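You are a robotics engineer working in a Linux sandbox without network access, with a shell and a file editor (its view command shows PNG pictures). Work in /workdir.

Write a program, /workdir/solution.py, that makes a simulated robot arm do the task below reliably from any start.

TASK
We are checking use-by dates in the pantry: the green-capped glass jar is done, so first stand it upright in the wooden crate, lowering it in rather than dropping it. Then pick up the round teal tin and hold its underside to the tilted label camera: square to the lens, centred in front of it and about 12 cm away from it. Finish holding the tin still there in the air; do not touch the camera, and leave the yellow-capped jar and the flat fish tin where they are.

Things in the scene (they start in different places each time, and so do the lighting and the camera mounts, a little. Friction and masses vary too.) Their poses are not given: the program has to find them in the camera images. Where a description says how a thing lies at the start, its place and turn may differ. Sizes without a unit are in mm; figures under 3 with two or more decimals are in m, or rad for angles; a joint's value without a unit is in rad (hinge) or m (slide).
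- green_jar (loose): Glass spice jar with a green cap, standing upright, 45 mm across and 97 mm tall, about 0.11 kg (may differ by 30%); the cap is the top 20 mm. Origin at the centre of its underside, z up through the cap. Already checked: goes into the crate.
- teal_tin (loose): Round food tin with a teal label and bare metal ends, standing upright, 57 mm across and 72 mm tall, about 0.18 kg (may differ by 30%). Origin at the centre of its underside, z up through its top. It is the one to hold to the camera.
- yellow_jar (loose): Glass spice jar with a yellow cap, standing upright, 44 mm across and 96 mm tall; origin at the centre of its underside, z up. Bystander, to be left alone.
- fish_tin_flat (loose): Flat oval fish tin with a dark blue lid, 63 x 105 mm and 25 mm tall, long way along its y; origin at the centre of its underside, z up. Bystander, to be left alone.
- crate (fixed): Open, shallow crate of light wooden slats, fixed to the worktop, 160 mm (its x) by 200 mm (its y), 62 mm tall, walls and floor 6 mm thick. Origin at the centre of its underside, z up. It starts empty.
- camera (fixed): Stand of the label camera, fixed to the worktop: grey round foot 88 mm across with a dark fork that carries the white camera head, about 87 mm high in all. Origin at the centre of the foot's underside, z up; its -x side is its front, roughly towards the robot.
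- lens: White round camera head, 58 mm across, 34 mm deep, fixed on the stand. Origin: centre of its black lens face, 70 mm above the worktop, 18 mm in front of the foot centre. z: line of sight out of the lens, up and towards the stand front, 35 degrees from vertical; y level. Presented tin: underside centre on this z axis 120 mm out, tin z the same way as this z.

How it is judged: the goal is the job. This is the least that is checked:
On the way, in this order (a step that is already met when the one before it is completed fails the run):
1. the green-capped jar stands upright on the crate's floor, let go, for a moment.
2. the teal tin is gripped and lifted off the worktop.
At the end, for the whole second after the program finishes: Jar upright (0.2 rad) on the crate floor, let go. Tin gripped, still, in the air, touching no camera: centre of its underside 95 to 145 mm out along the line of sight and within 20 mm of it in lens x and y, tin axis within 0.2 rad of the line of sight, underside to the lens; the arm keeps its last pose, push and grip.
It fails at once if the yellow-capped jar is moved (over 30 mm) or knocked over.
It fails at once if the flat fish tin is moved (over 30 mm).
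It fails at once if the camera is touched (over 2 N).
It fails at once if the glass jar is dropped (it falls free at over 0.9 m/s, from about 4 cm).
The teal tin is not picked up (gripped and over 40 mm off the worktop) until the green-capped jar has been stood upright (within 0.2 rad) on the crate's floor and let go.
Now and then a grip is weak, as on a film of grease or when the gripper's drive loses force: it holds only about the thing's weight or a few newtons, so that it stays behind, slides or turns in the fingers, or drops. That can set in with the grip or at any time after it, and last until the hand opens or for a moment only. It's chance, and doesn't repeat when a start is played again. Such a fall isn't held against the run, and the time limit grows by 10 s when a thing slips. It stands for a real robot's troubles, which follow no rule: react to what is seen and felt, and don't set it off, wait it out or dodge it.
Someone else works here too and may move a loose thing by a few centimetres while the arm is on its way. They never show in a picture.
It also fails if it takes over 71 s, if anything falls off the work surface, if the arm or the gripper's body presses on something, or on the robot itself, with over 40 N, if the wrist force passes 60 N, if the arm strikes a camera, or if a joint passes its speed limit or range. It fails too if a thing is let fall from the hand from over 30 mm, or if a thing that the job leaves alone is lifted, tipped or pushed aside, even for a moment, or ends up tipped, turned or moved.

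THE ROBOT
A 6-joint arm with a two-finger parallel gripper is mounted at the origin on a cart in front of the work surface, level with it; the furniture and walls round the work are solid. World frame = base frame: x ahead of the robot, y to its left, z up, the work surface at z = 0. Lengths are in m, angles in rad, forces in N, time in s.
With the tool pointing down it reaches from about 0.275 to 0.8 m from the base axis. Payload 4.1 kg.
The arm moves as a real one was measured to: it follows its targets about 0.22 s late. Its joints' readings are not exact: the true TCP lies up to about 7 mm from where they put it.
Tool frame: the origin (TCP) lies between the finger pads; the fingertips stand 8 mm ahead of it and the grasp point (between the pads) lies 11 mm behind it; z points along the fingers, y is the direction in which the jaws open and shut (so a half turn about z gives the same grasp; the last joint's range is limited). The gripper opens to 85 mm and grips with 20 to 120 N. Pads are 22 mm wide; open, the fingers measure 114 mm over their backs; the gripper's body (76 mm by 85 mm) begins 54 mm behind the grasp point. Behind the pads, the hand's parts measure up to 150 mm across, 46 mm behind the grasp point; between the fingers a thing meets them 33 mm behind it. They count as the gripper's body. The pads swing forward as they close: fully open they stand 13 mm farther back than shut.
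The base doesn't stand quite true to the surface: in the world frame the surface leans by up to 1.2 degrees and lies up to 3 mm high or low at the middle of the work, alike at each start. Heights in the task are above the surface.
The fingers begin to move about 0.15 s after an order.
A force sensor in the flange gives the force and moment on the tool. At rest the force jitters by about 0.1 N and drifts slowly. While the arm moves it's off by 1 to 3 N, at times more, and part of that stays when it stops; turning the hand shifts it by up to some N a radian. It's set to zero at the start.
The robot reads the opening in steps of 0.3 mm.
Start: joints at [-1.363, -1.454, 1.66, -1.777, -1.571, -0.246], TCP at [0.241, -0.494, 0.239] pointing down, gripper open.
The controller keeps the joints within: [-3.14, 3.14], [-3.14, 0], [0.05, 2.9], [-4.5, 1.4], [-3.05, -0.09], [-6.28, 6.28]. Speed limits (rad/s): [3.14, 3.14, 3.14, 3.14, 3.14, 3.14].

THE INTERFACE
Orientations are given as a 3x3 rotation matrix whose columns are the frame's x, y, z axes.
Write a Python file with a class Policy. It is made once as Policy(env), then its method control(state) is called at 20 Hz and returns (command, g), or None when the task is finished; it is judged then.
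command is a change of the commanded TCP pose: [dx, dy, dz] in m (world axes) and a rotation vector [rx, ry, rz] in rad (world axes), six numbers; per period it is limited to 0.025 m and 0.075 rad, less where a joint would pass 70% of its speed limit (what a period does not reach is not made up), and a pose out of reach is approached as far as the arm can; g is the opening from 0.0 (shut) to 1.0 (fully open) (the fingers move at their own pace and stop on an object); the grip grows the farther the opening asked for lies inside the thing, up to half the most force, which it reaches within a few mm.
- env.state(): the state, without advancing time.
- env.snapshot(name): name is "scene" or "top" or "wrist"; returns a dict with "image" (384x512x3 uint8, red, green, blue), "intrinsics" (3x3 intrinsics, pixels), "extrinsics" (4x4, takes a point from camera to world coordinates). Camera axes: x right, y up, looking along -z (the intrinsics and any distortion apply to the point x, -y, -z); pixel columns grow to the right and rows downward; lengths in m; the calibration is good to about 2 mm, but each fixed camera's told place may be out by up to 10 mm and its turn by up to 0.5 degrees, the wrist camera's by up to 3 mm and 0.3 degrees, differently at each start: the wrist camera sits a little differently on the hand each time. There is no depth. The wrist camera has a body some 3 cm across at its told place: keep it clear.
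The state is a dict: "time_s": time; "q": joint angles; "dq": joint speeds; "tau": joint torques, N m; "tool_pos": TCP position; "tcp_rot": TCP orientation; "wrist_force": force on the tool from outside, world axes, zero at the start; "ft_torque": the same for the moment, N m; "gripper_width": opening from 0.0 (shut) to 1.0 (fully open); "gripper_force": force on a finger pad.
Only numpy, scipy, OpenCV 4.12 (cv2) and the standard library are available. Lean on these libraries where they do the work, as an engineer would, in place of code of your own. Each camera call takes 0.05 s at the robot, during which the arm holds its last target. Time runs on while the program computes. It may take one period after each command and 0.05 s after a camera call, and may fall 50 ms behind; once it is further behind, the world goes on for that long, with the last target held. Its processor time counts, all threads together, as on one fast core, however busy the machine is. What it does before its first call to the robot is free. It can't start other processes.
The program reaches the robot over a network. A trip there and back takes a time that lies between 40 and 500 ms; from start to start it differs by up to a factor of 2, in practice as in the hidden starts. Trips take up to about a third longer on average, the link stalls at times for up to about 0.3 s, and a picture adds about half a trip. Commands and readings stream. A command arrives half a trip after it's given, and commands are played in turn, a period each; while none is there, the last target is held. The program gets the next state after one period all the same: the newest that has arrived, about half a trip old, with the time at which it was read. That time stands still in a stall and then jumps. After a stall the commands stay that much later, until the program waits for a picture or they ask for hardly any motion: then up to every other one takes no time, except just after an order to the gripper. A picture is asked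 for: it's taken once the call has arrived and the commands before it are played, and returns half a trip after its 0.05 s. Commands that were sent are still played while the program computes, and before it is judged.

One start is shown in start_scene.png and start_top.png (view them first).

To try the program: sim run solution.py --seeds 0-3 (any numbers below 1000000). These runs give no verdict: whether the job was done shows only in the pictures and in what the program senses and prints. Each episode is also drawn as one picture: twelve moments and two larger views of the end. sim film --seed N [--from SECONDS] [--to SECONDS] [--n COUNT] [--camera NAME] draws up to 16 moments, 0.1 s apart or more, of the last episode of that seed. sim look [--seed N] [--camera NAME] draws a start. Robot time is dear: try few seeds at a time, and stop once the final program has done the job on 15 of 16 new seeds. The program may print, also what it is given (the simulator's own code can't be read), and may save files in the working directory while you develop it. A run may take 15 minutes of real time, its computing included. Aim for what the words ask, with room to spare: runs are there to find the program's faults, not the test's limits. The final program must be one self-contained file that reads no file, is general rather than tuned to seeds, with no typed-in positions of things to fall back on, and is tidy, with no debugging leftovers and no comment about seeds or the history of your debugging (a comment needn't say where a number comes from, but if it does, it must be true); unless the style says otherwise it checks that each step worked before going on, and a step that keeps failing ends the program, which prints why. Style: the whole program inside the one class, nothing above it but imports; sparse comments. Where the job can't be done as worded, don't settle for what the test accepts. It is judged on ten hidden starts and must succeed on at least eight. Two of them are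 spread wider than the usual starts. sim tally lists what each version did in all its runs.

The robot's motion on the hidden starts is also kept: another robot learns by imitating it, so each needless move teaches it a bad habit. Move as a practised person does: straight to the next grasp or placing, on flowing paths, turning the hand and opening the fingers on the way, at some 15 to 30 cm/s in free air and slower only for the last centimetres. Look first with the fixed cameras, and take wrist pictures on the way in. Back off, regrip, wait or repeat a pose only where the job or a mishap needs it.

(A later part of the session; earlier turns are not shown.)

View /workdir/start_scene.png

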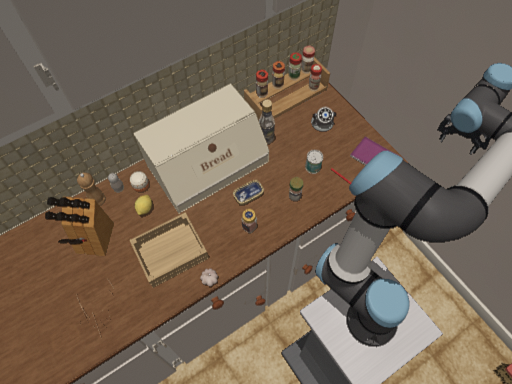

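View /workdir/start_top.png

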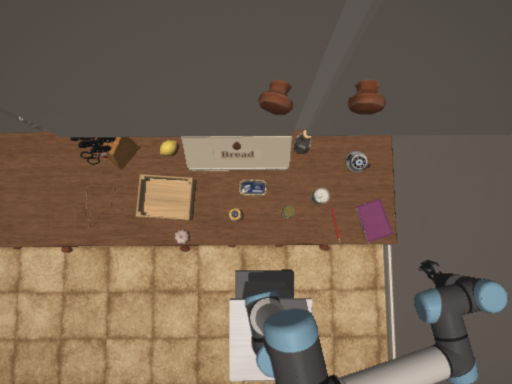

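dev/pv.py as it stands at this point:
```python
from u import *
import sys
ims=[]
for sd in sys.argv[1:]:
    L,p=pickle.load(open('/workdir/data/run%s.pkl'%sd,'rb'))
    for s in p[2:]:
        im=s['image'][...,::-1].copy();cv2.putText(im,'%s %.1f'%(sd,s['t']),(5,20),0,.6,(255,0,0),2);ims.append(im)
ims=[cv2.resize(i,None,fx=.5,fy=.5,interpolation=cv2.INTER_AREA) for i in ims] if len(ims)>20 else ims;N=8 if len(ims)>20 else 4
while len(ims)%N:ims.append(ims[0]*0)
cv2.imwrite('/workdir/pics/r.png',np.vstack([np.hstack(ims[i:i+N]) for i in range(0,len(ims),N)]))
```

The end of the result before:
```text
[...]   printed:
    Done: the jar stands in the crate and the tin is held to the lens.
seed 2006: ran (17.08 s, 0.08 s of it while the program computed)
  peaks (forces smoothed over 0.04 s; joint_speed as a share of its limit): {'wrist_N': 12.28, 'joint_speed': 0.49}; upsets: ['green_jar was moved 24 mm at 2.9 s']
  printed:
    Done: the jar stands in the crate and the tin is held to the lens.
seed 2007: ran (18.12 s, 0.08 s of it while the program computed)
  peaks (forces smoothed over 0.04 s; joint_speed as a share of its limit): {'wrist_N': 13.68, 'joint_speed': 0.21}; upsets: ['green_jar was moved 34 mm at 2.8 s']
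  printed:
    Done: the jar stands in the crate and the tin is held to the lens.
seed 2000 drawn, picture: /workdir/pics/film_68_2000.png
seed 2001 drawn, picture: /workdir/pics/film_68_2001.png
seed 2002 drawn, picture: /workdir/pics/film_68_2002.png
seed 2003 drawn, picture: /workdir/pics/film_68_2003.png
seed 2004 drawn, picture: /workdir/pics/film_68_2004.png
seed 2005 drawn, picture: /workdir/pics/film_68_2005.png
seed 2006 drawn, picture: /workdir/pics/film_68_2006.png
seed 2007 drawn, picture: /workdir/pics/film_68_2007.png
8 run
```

```bash
cd /workdir; sim run solution.py --seeds 2008-2015 | grep -v -e drawn -e printed; python3 - <<'E'
import cv2,glob,numpy as np
for k in(0,8):
    ims=[]
    for s in range(2000+k,2008+k):
        im=cv2.imread(glob.glob('pics/film_*_%d.png'%s)[0])[675:]
        ims.append(np.hstack([im[60:400,80:480],cv2.resize(im[120:320,740:1090],(595,340))]))
        cv2.putText(ims[-1],str(s),(5,25),0,.8,(0,255,255),2)
    cv2.imwrite('pics/end%d.png'%k,np.vstack([np.hstack(ims[i:i+2]) for i in range(0,8,2)]))
E
```

View /workdir/pics/end0.png

View /workdir/pics/end8.png

```text
seed 2008: ran (18.76 s, 0.07 s of it while the program computed)
  peaks (forces smoothed over 0.04 s; joint_speed as a share of its limit): {'wrist_N': 15.99, 'joint_speed': 0.33}
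    Done: the jar stands in the crate and the tin is held to the lens.
seed 2009: ran (21.99 s, 0.09 s of it while the program computed)
  peaks (forces smoothed over 0.04 s; joint_speed as a share of its limit): {'wrist_N': 14.31, 'joint_speed': 0.4}; upsets: ['green_jar was moved 31 mm at 1.6 s']
    tin: the grip went weak
    Done: the jar stands in the crate and the tin is held to the lens.
seed 2010: ran (19.56 s, 0.08 s of it while the program computed)
  peaks (forces smoothed over 0.04 s; joint_speed as a share of its limit): {'wrist_N': 13.34, 'joint_speed': 0.33}
    Done: the jar stands in the crate and the tin is held to the lens.
seed 2011: ran (18.82 s, 0.08 s of it while the program computed)
  peaks (forces smoothed over 0.04 s; joint_speed as a share of its limit): {'wrist_N': 14.63, 'joint_speed': 0.34}; upsets: ['green_jar was moved 30 mm at 2.7 s']
    Done: the jar stands in the crate and the tin is held to the lens.
seed 2012: ran (20.66 s, 0.05 s of it while the program computed)
  peaks (forces smoothed over 0.04 s; joint_speed as a share of its limit): {'wrist_N': 12.41, 'joint_speed': 0.36}
    jar: the grip went weak
    Done: the jar stands in the crate and the tin is held to the lens.
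seed 2013: ran (17.25 s, 0.08 s of it while the program computed)
  peaks (forces smoothed over 0.04 s; joint_speed as a share of its limit): {'wrist_N': 17.7, 'joint_speed': 0.46}; upsets: ['green_jar was moved 24 mm at 2.2 s']
    Done: the jar stands in the crate and the tin is held to the lens.
seed 2014: ran (18.3 s, 0.06 s of it while the program computed)
  peaks (forces smoothed over 0.04 s; joint_speed as a share of its limit): {'wrist_N': 12.86, 'joint_speed': 0.24}; upsets: ['green_jar was moved 28 mm at 2.3 s']
    Done: the jar stands in the crate and the tin is held to the lens.
seed 2015: ran (18.66 s, 0.07 s of it while the program computed)
  peaks (forces smoothed over 0.04 s; joint_speed as a share of its limit): {'wrist_N': 10.99, 'joint_speed': 0.41}; upsets: ['green_jar was moved 31 mm at 2.8 s']
    Done: the jar stands in the crate and the tin is held to the lens.
8 run
```

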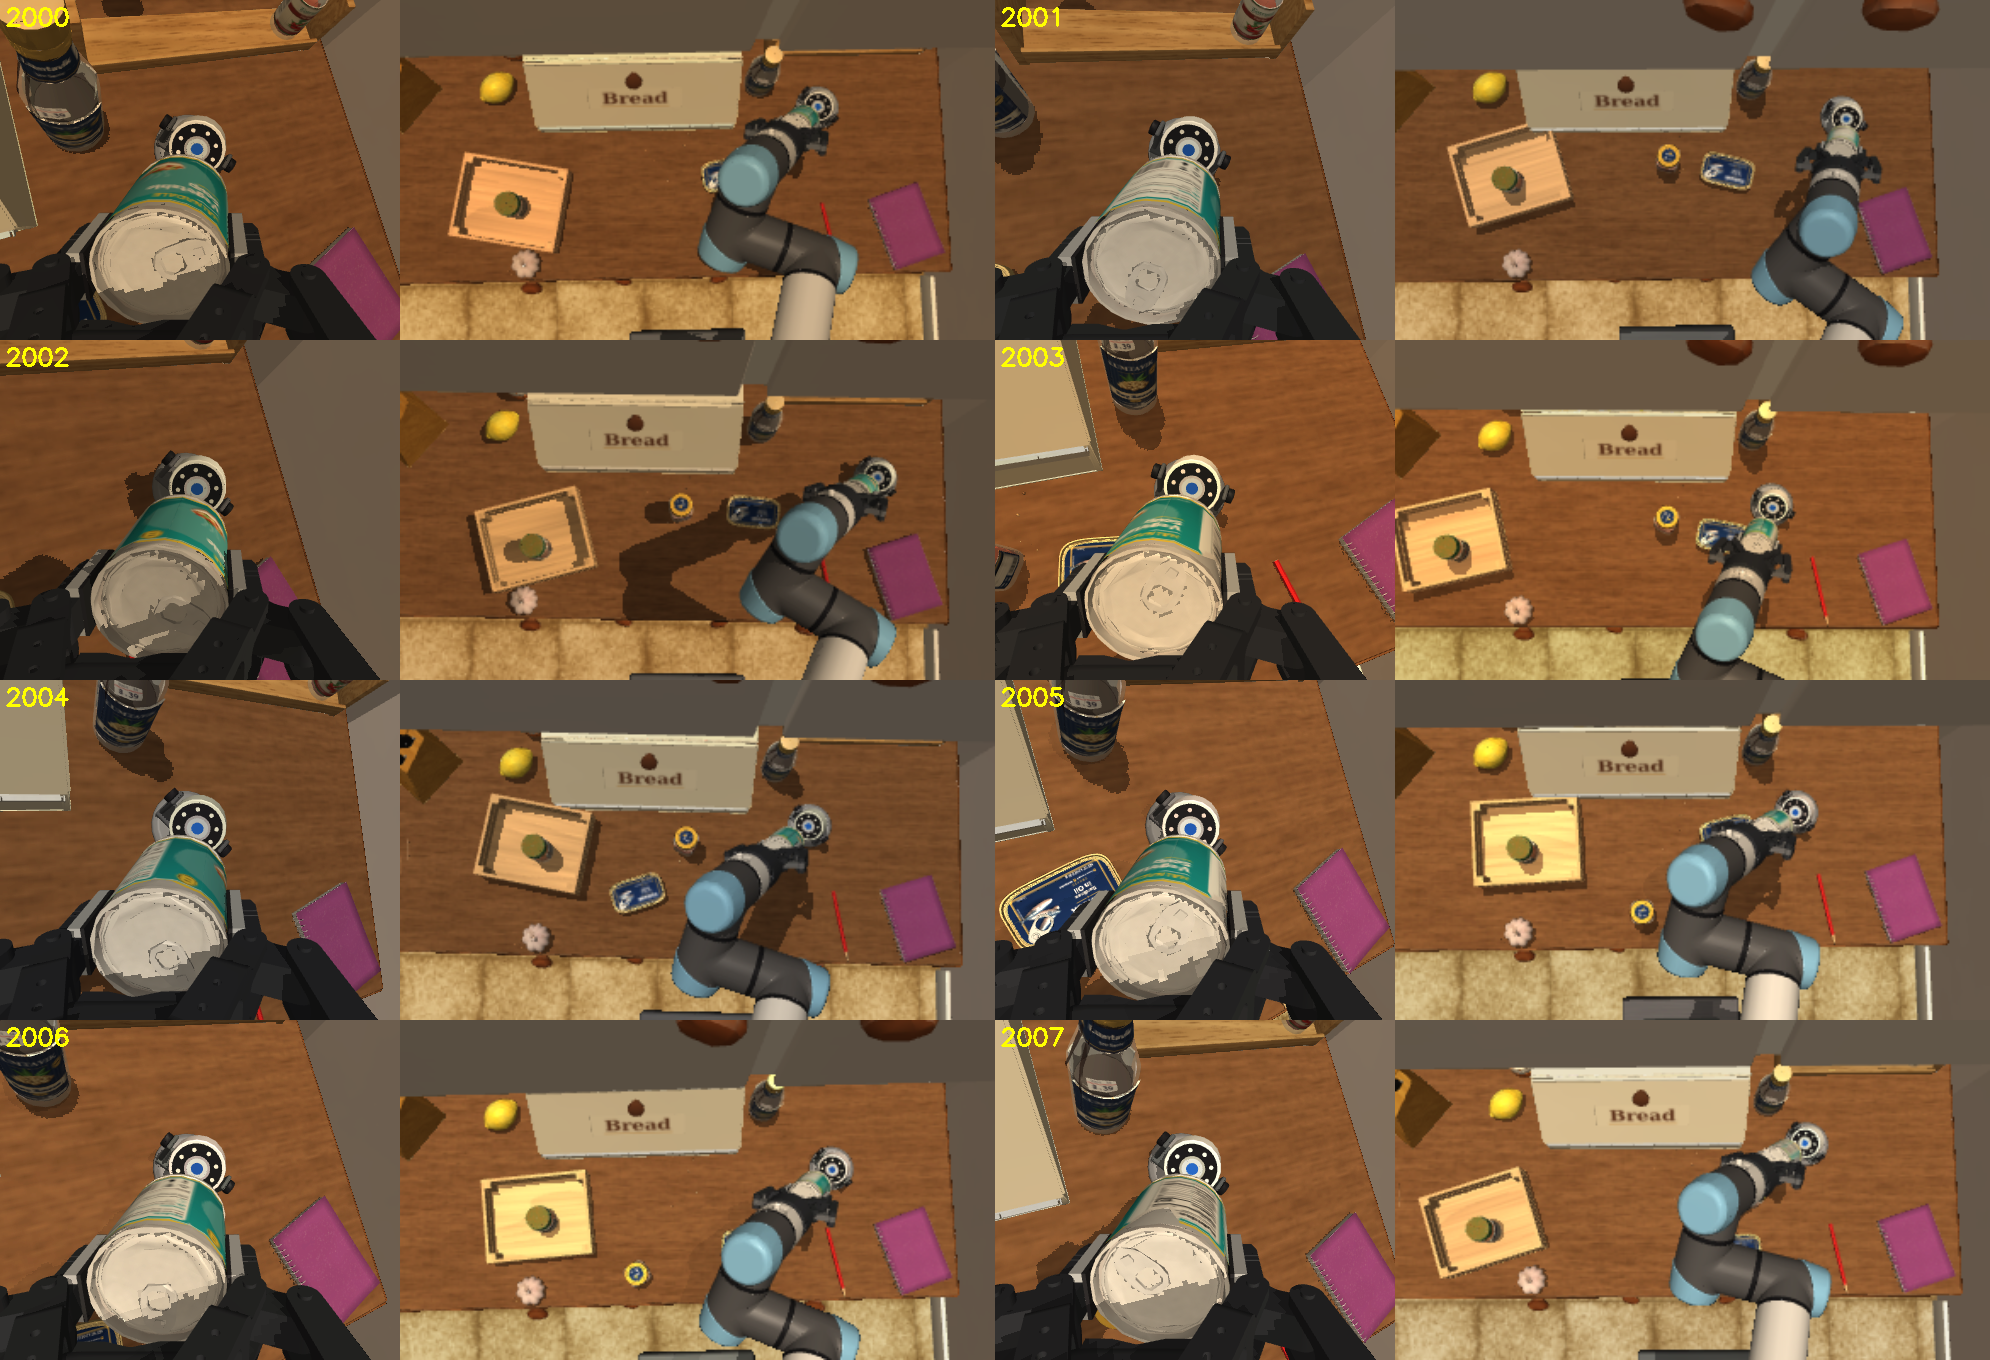

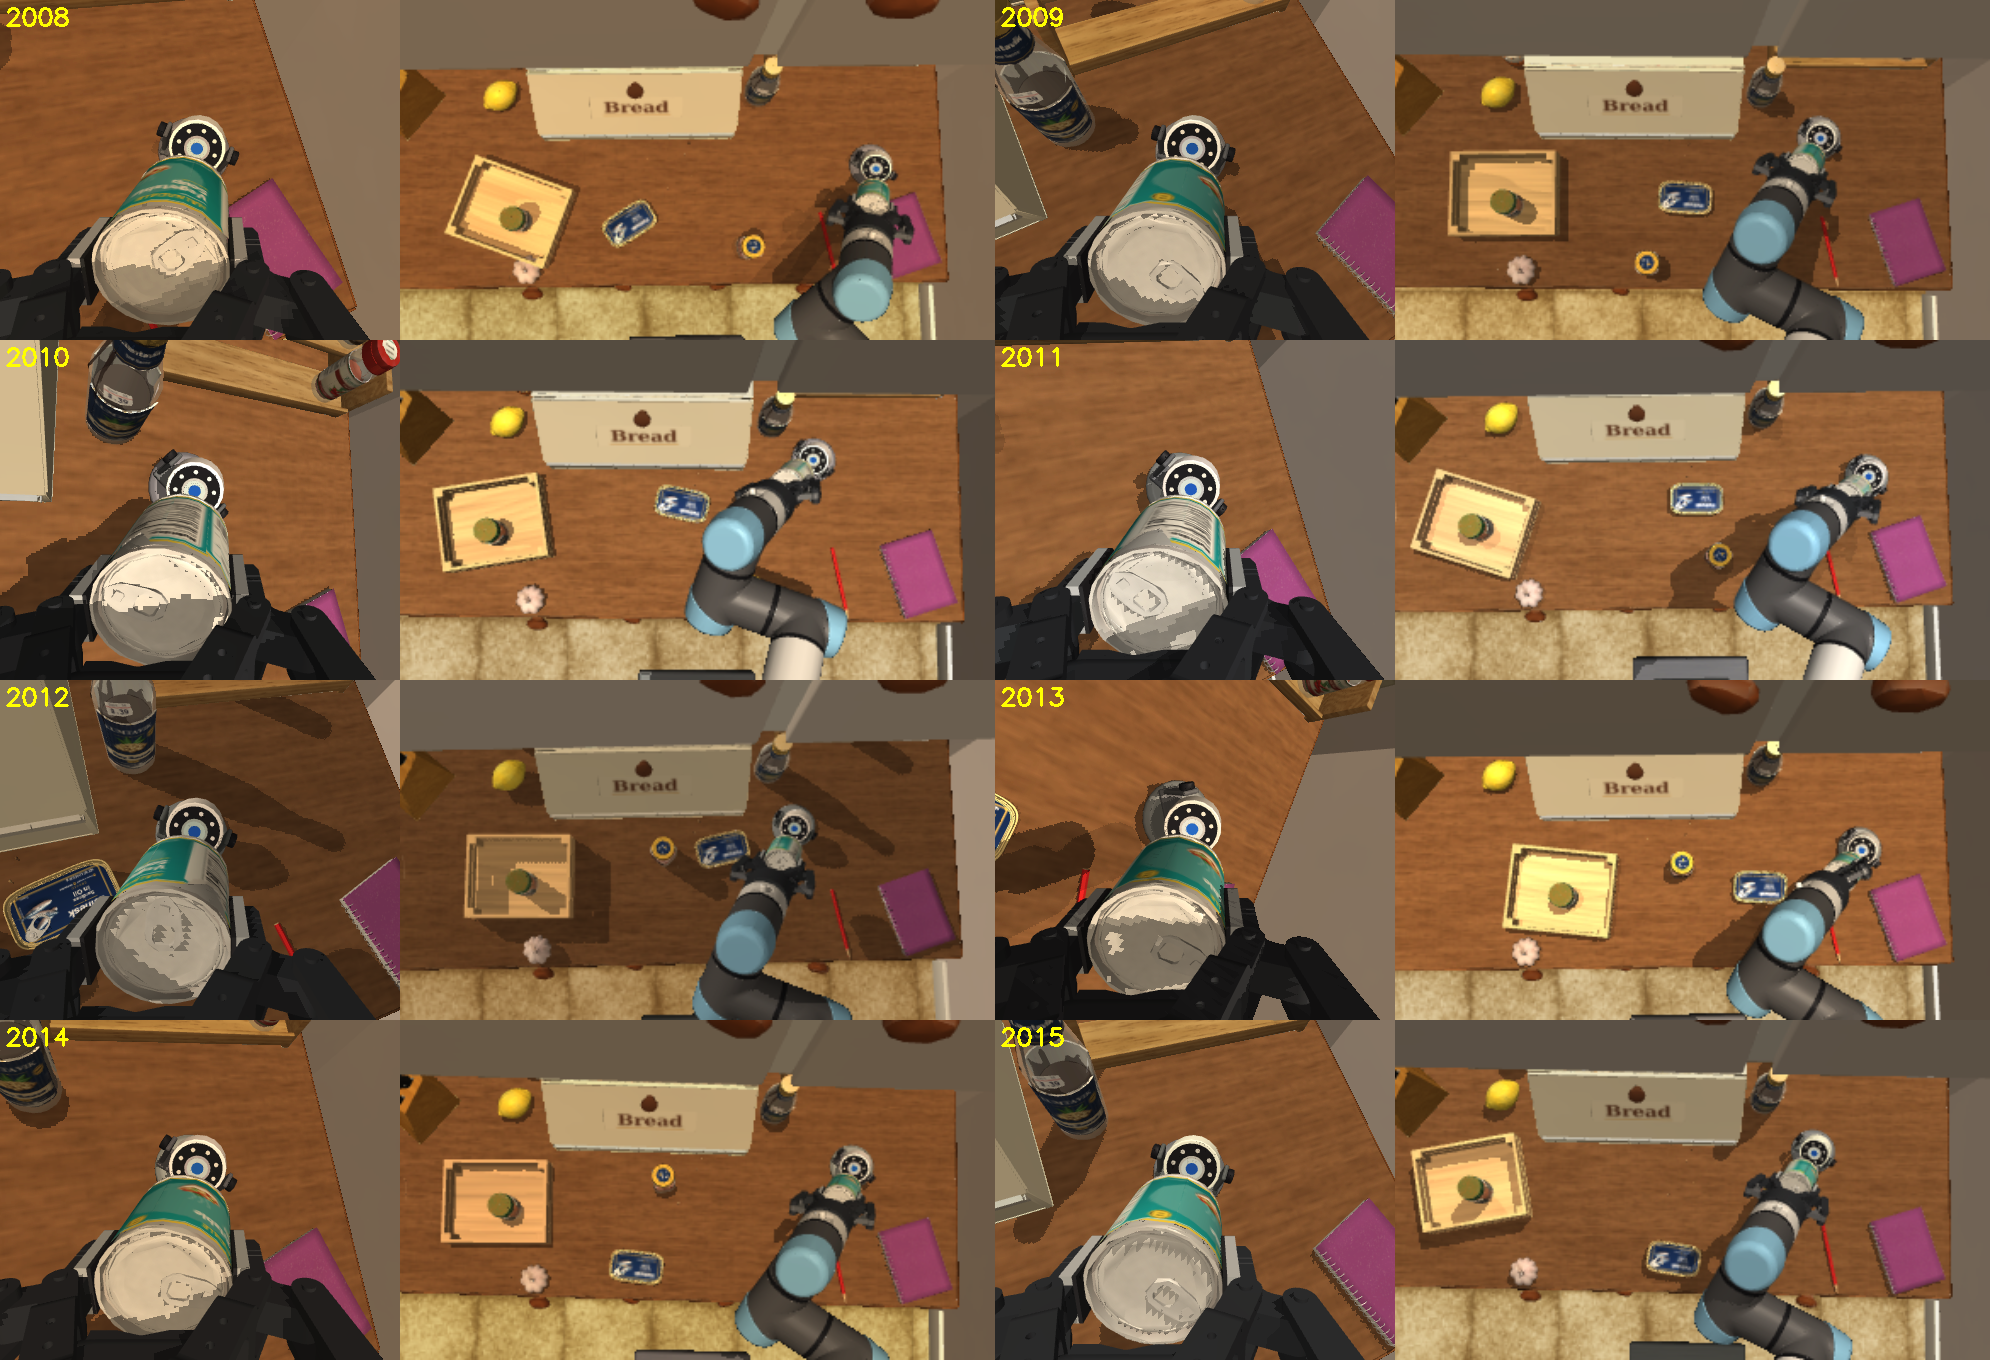

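```bash
cd /workdir; python3 - <<'E'
import cv2,glob,numpy as np
ims=[]
for s in range(2000,2016):
    im=cv2.imread(glob.glob('pics/film_*_%d.png'%s)[0])
    a=im[60:180,70:220];b=im[510:630,970:1120]
    x=cv2.resize(np.hstack([a,b,cv2.absdiff(a,b)*2]),None,fx=1.45,fy=1.45,interpolation=cv2.INTER_CUBIC);cv2.putText(x,str(s),(3,15),0,.5,(0,255,255),1);ims.append(x)
ims+=[x*0]*2
cv2.imwrite('pics/r.png',np.vstack([np.hstack(ims[i:i+3]) for i in range(0,18,3)]))
E
sim tally | tail -8; grep -n -i -e seed -e 'print(' -e 'open(' solution.py
```

View /workdir/pics/r.png

```text
version 2, dev/grab.py: 28 runs, on seeds 0-27; peak wrist force 0 N, highest fall 0 mm, largest shift of a thing to be left alone 0 mm
version 3, survey.py: 1 runs, on seeds 5; peak wrist force 1 N, highest fall 0 mm, largest shift of a thing to be left alone 0 mm
version 4, dev/dbg.py: 1 runs, on seeds 5; peak wrist force 40 N, highest fall 0 mm, largest shift of a thing to be left alone 0 mm
version 5, dev/dbg.py: 8 runs, on seeds 18-25; peak wrist force 20 N, highest fall 0 mm, largest shift of a thing to be left alone 0 mm
version 6, dev/dbg.py: 8 runs, on seeds 30-37; peak wrist force 31 N, highest fall 0 mm, largest shift of a thing to be left alone 0 mm
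version 7, dev/dbg.py: 4 runs, on seeds 0-3; peak wrist force 27 N, highest fall 0 mm, largest shift of a thing to be left alone 0 mm
version 8, dev/dbg.py: 8 runs, on seeds 100-107; peak wrist force 20 N, highest fall 0 mm, largest shift of a thing to be left alone 0 mm
version 9, solution.py as it stands: 16 runs, on seeds 2000-2015; peak wrist force 18 N, highest fall 0 mm, largest shift of a thing to be left alone 0 mm
45:            print("Stopped:", why)
58:        print("Done: the jar stands in the crate and the tin is held to the lens.")
73:                print(f"{name}: {why}")
```

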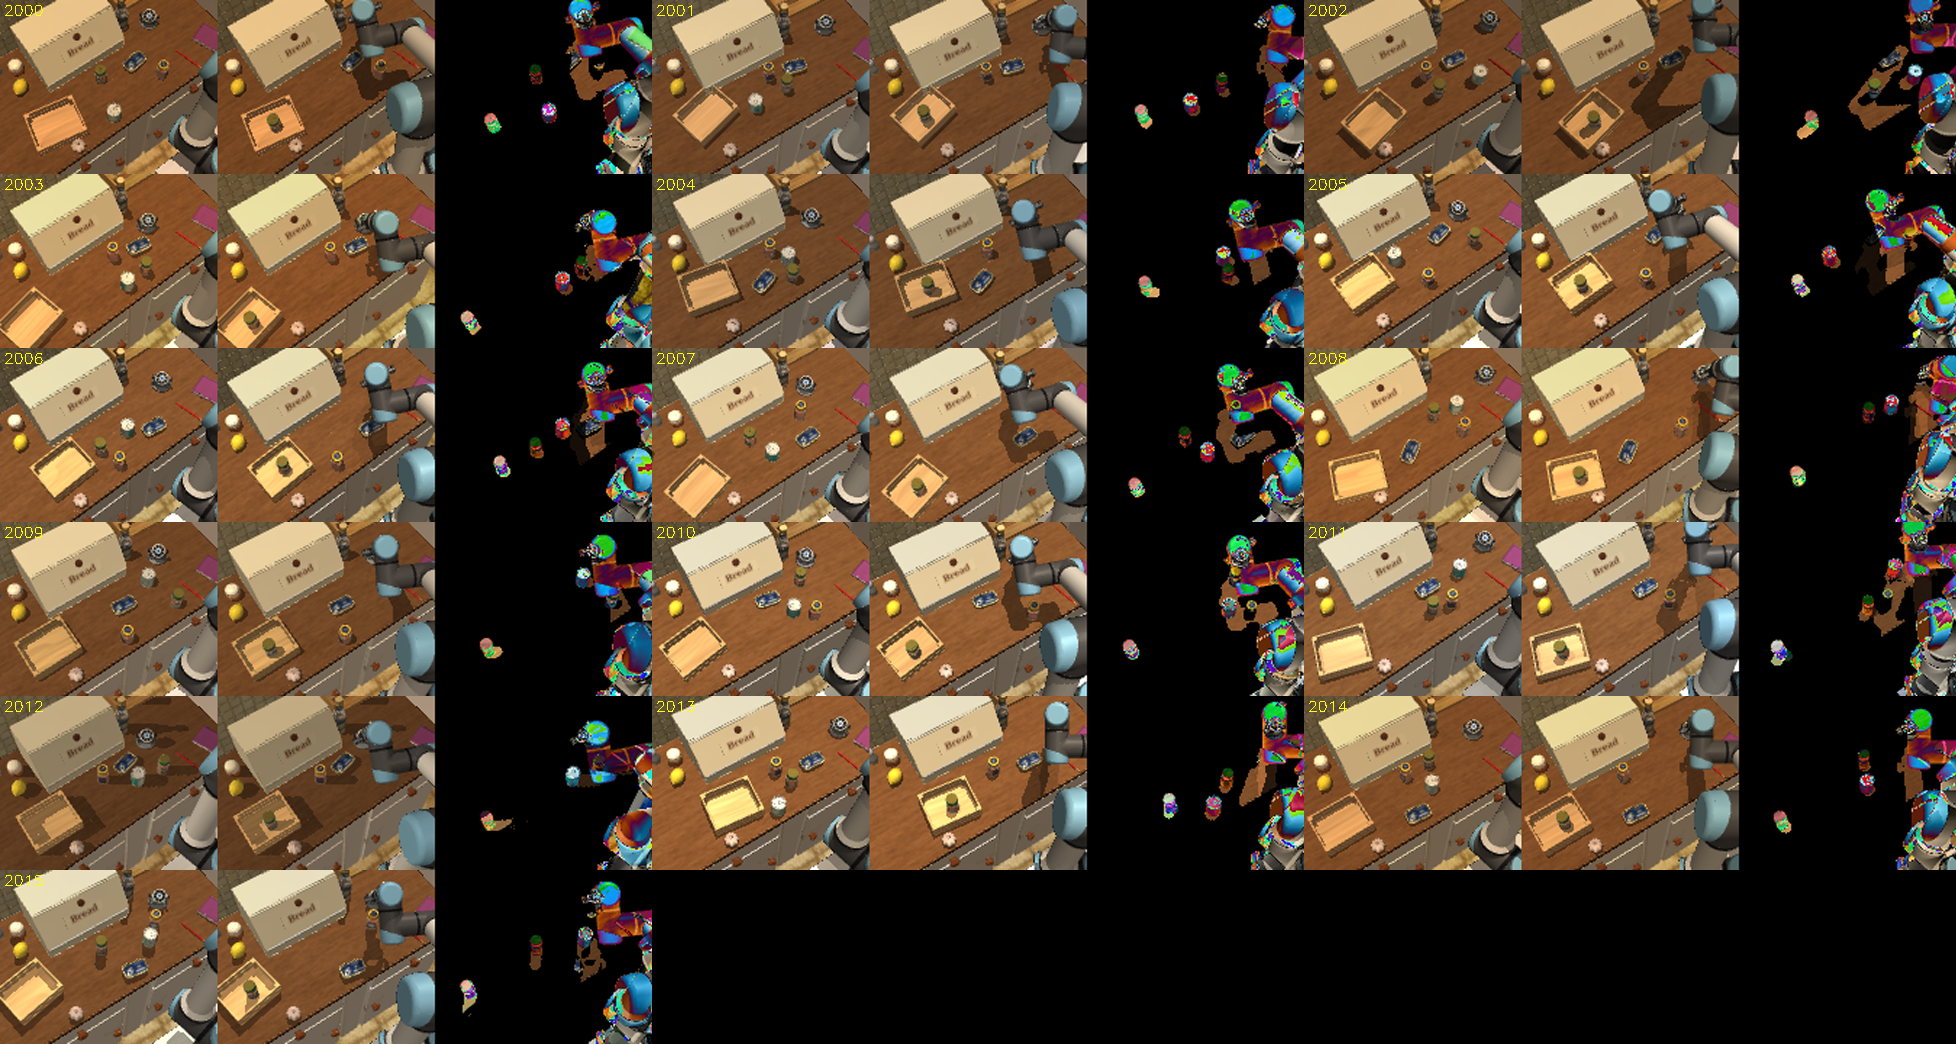

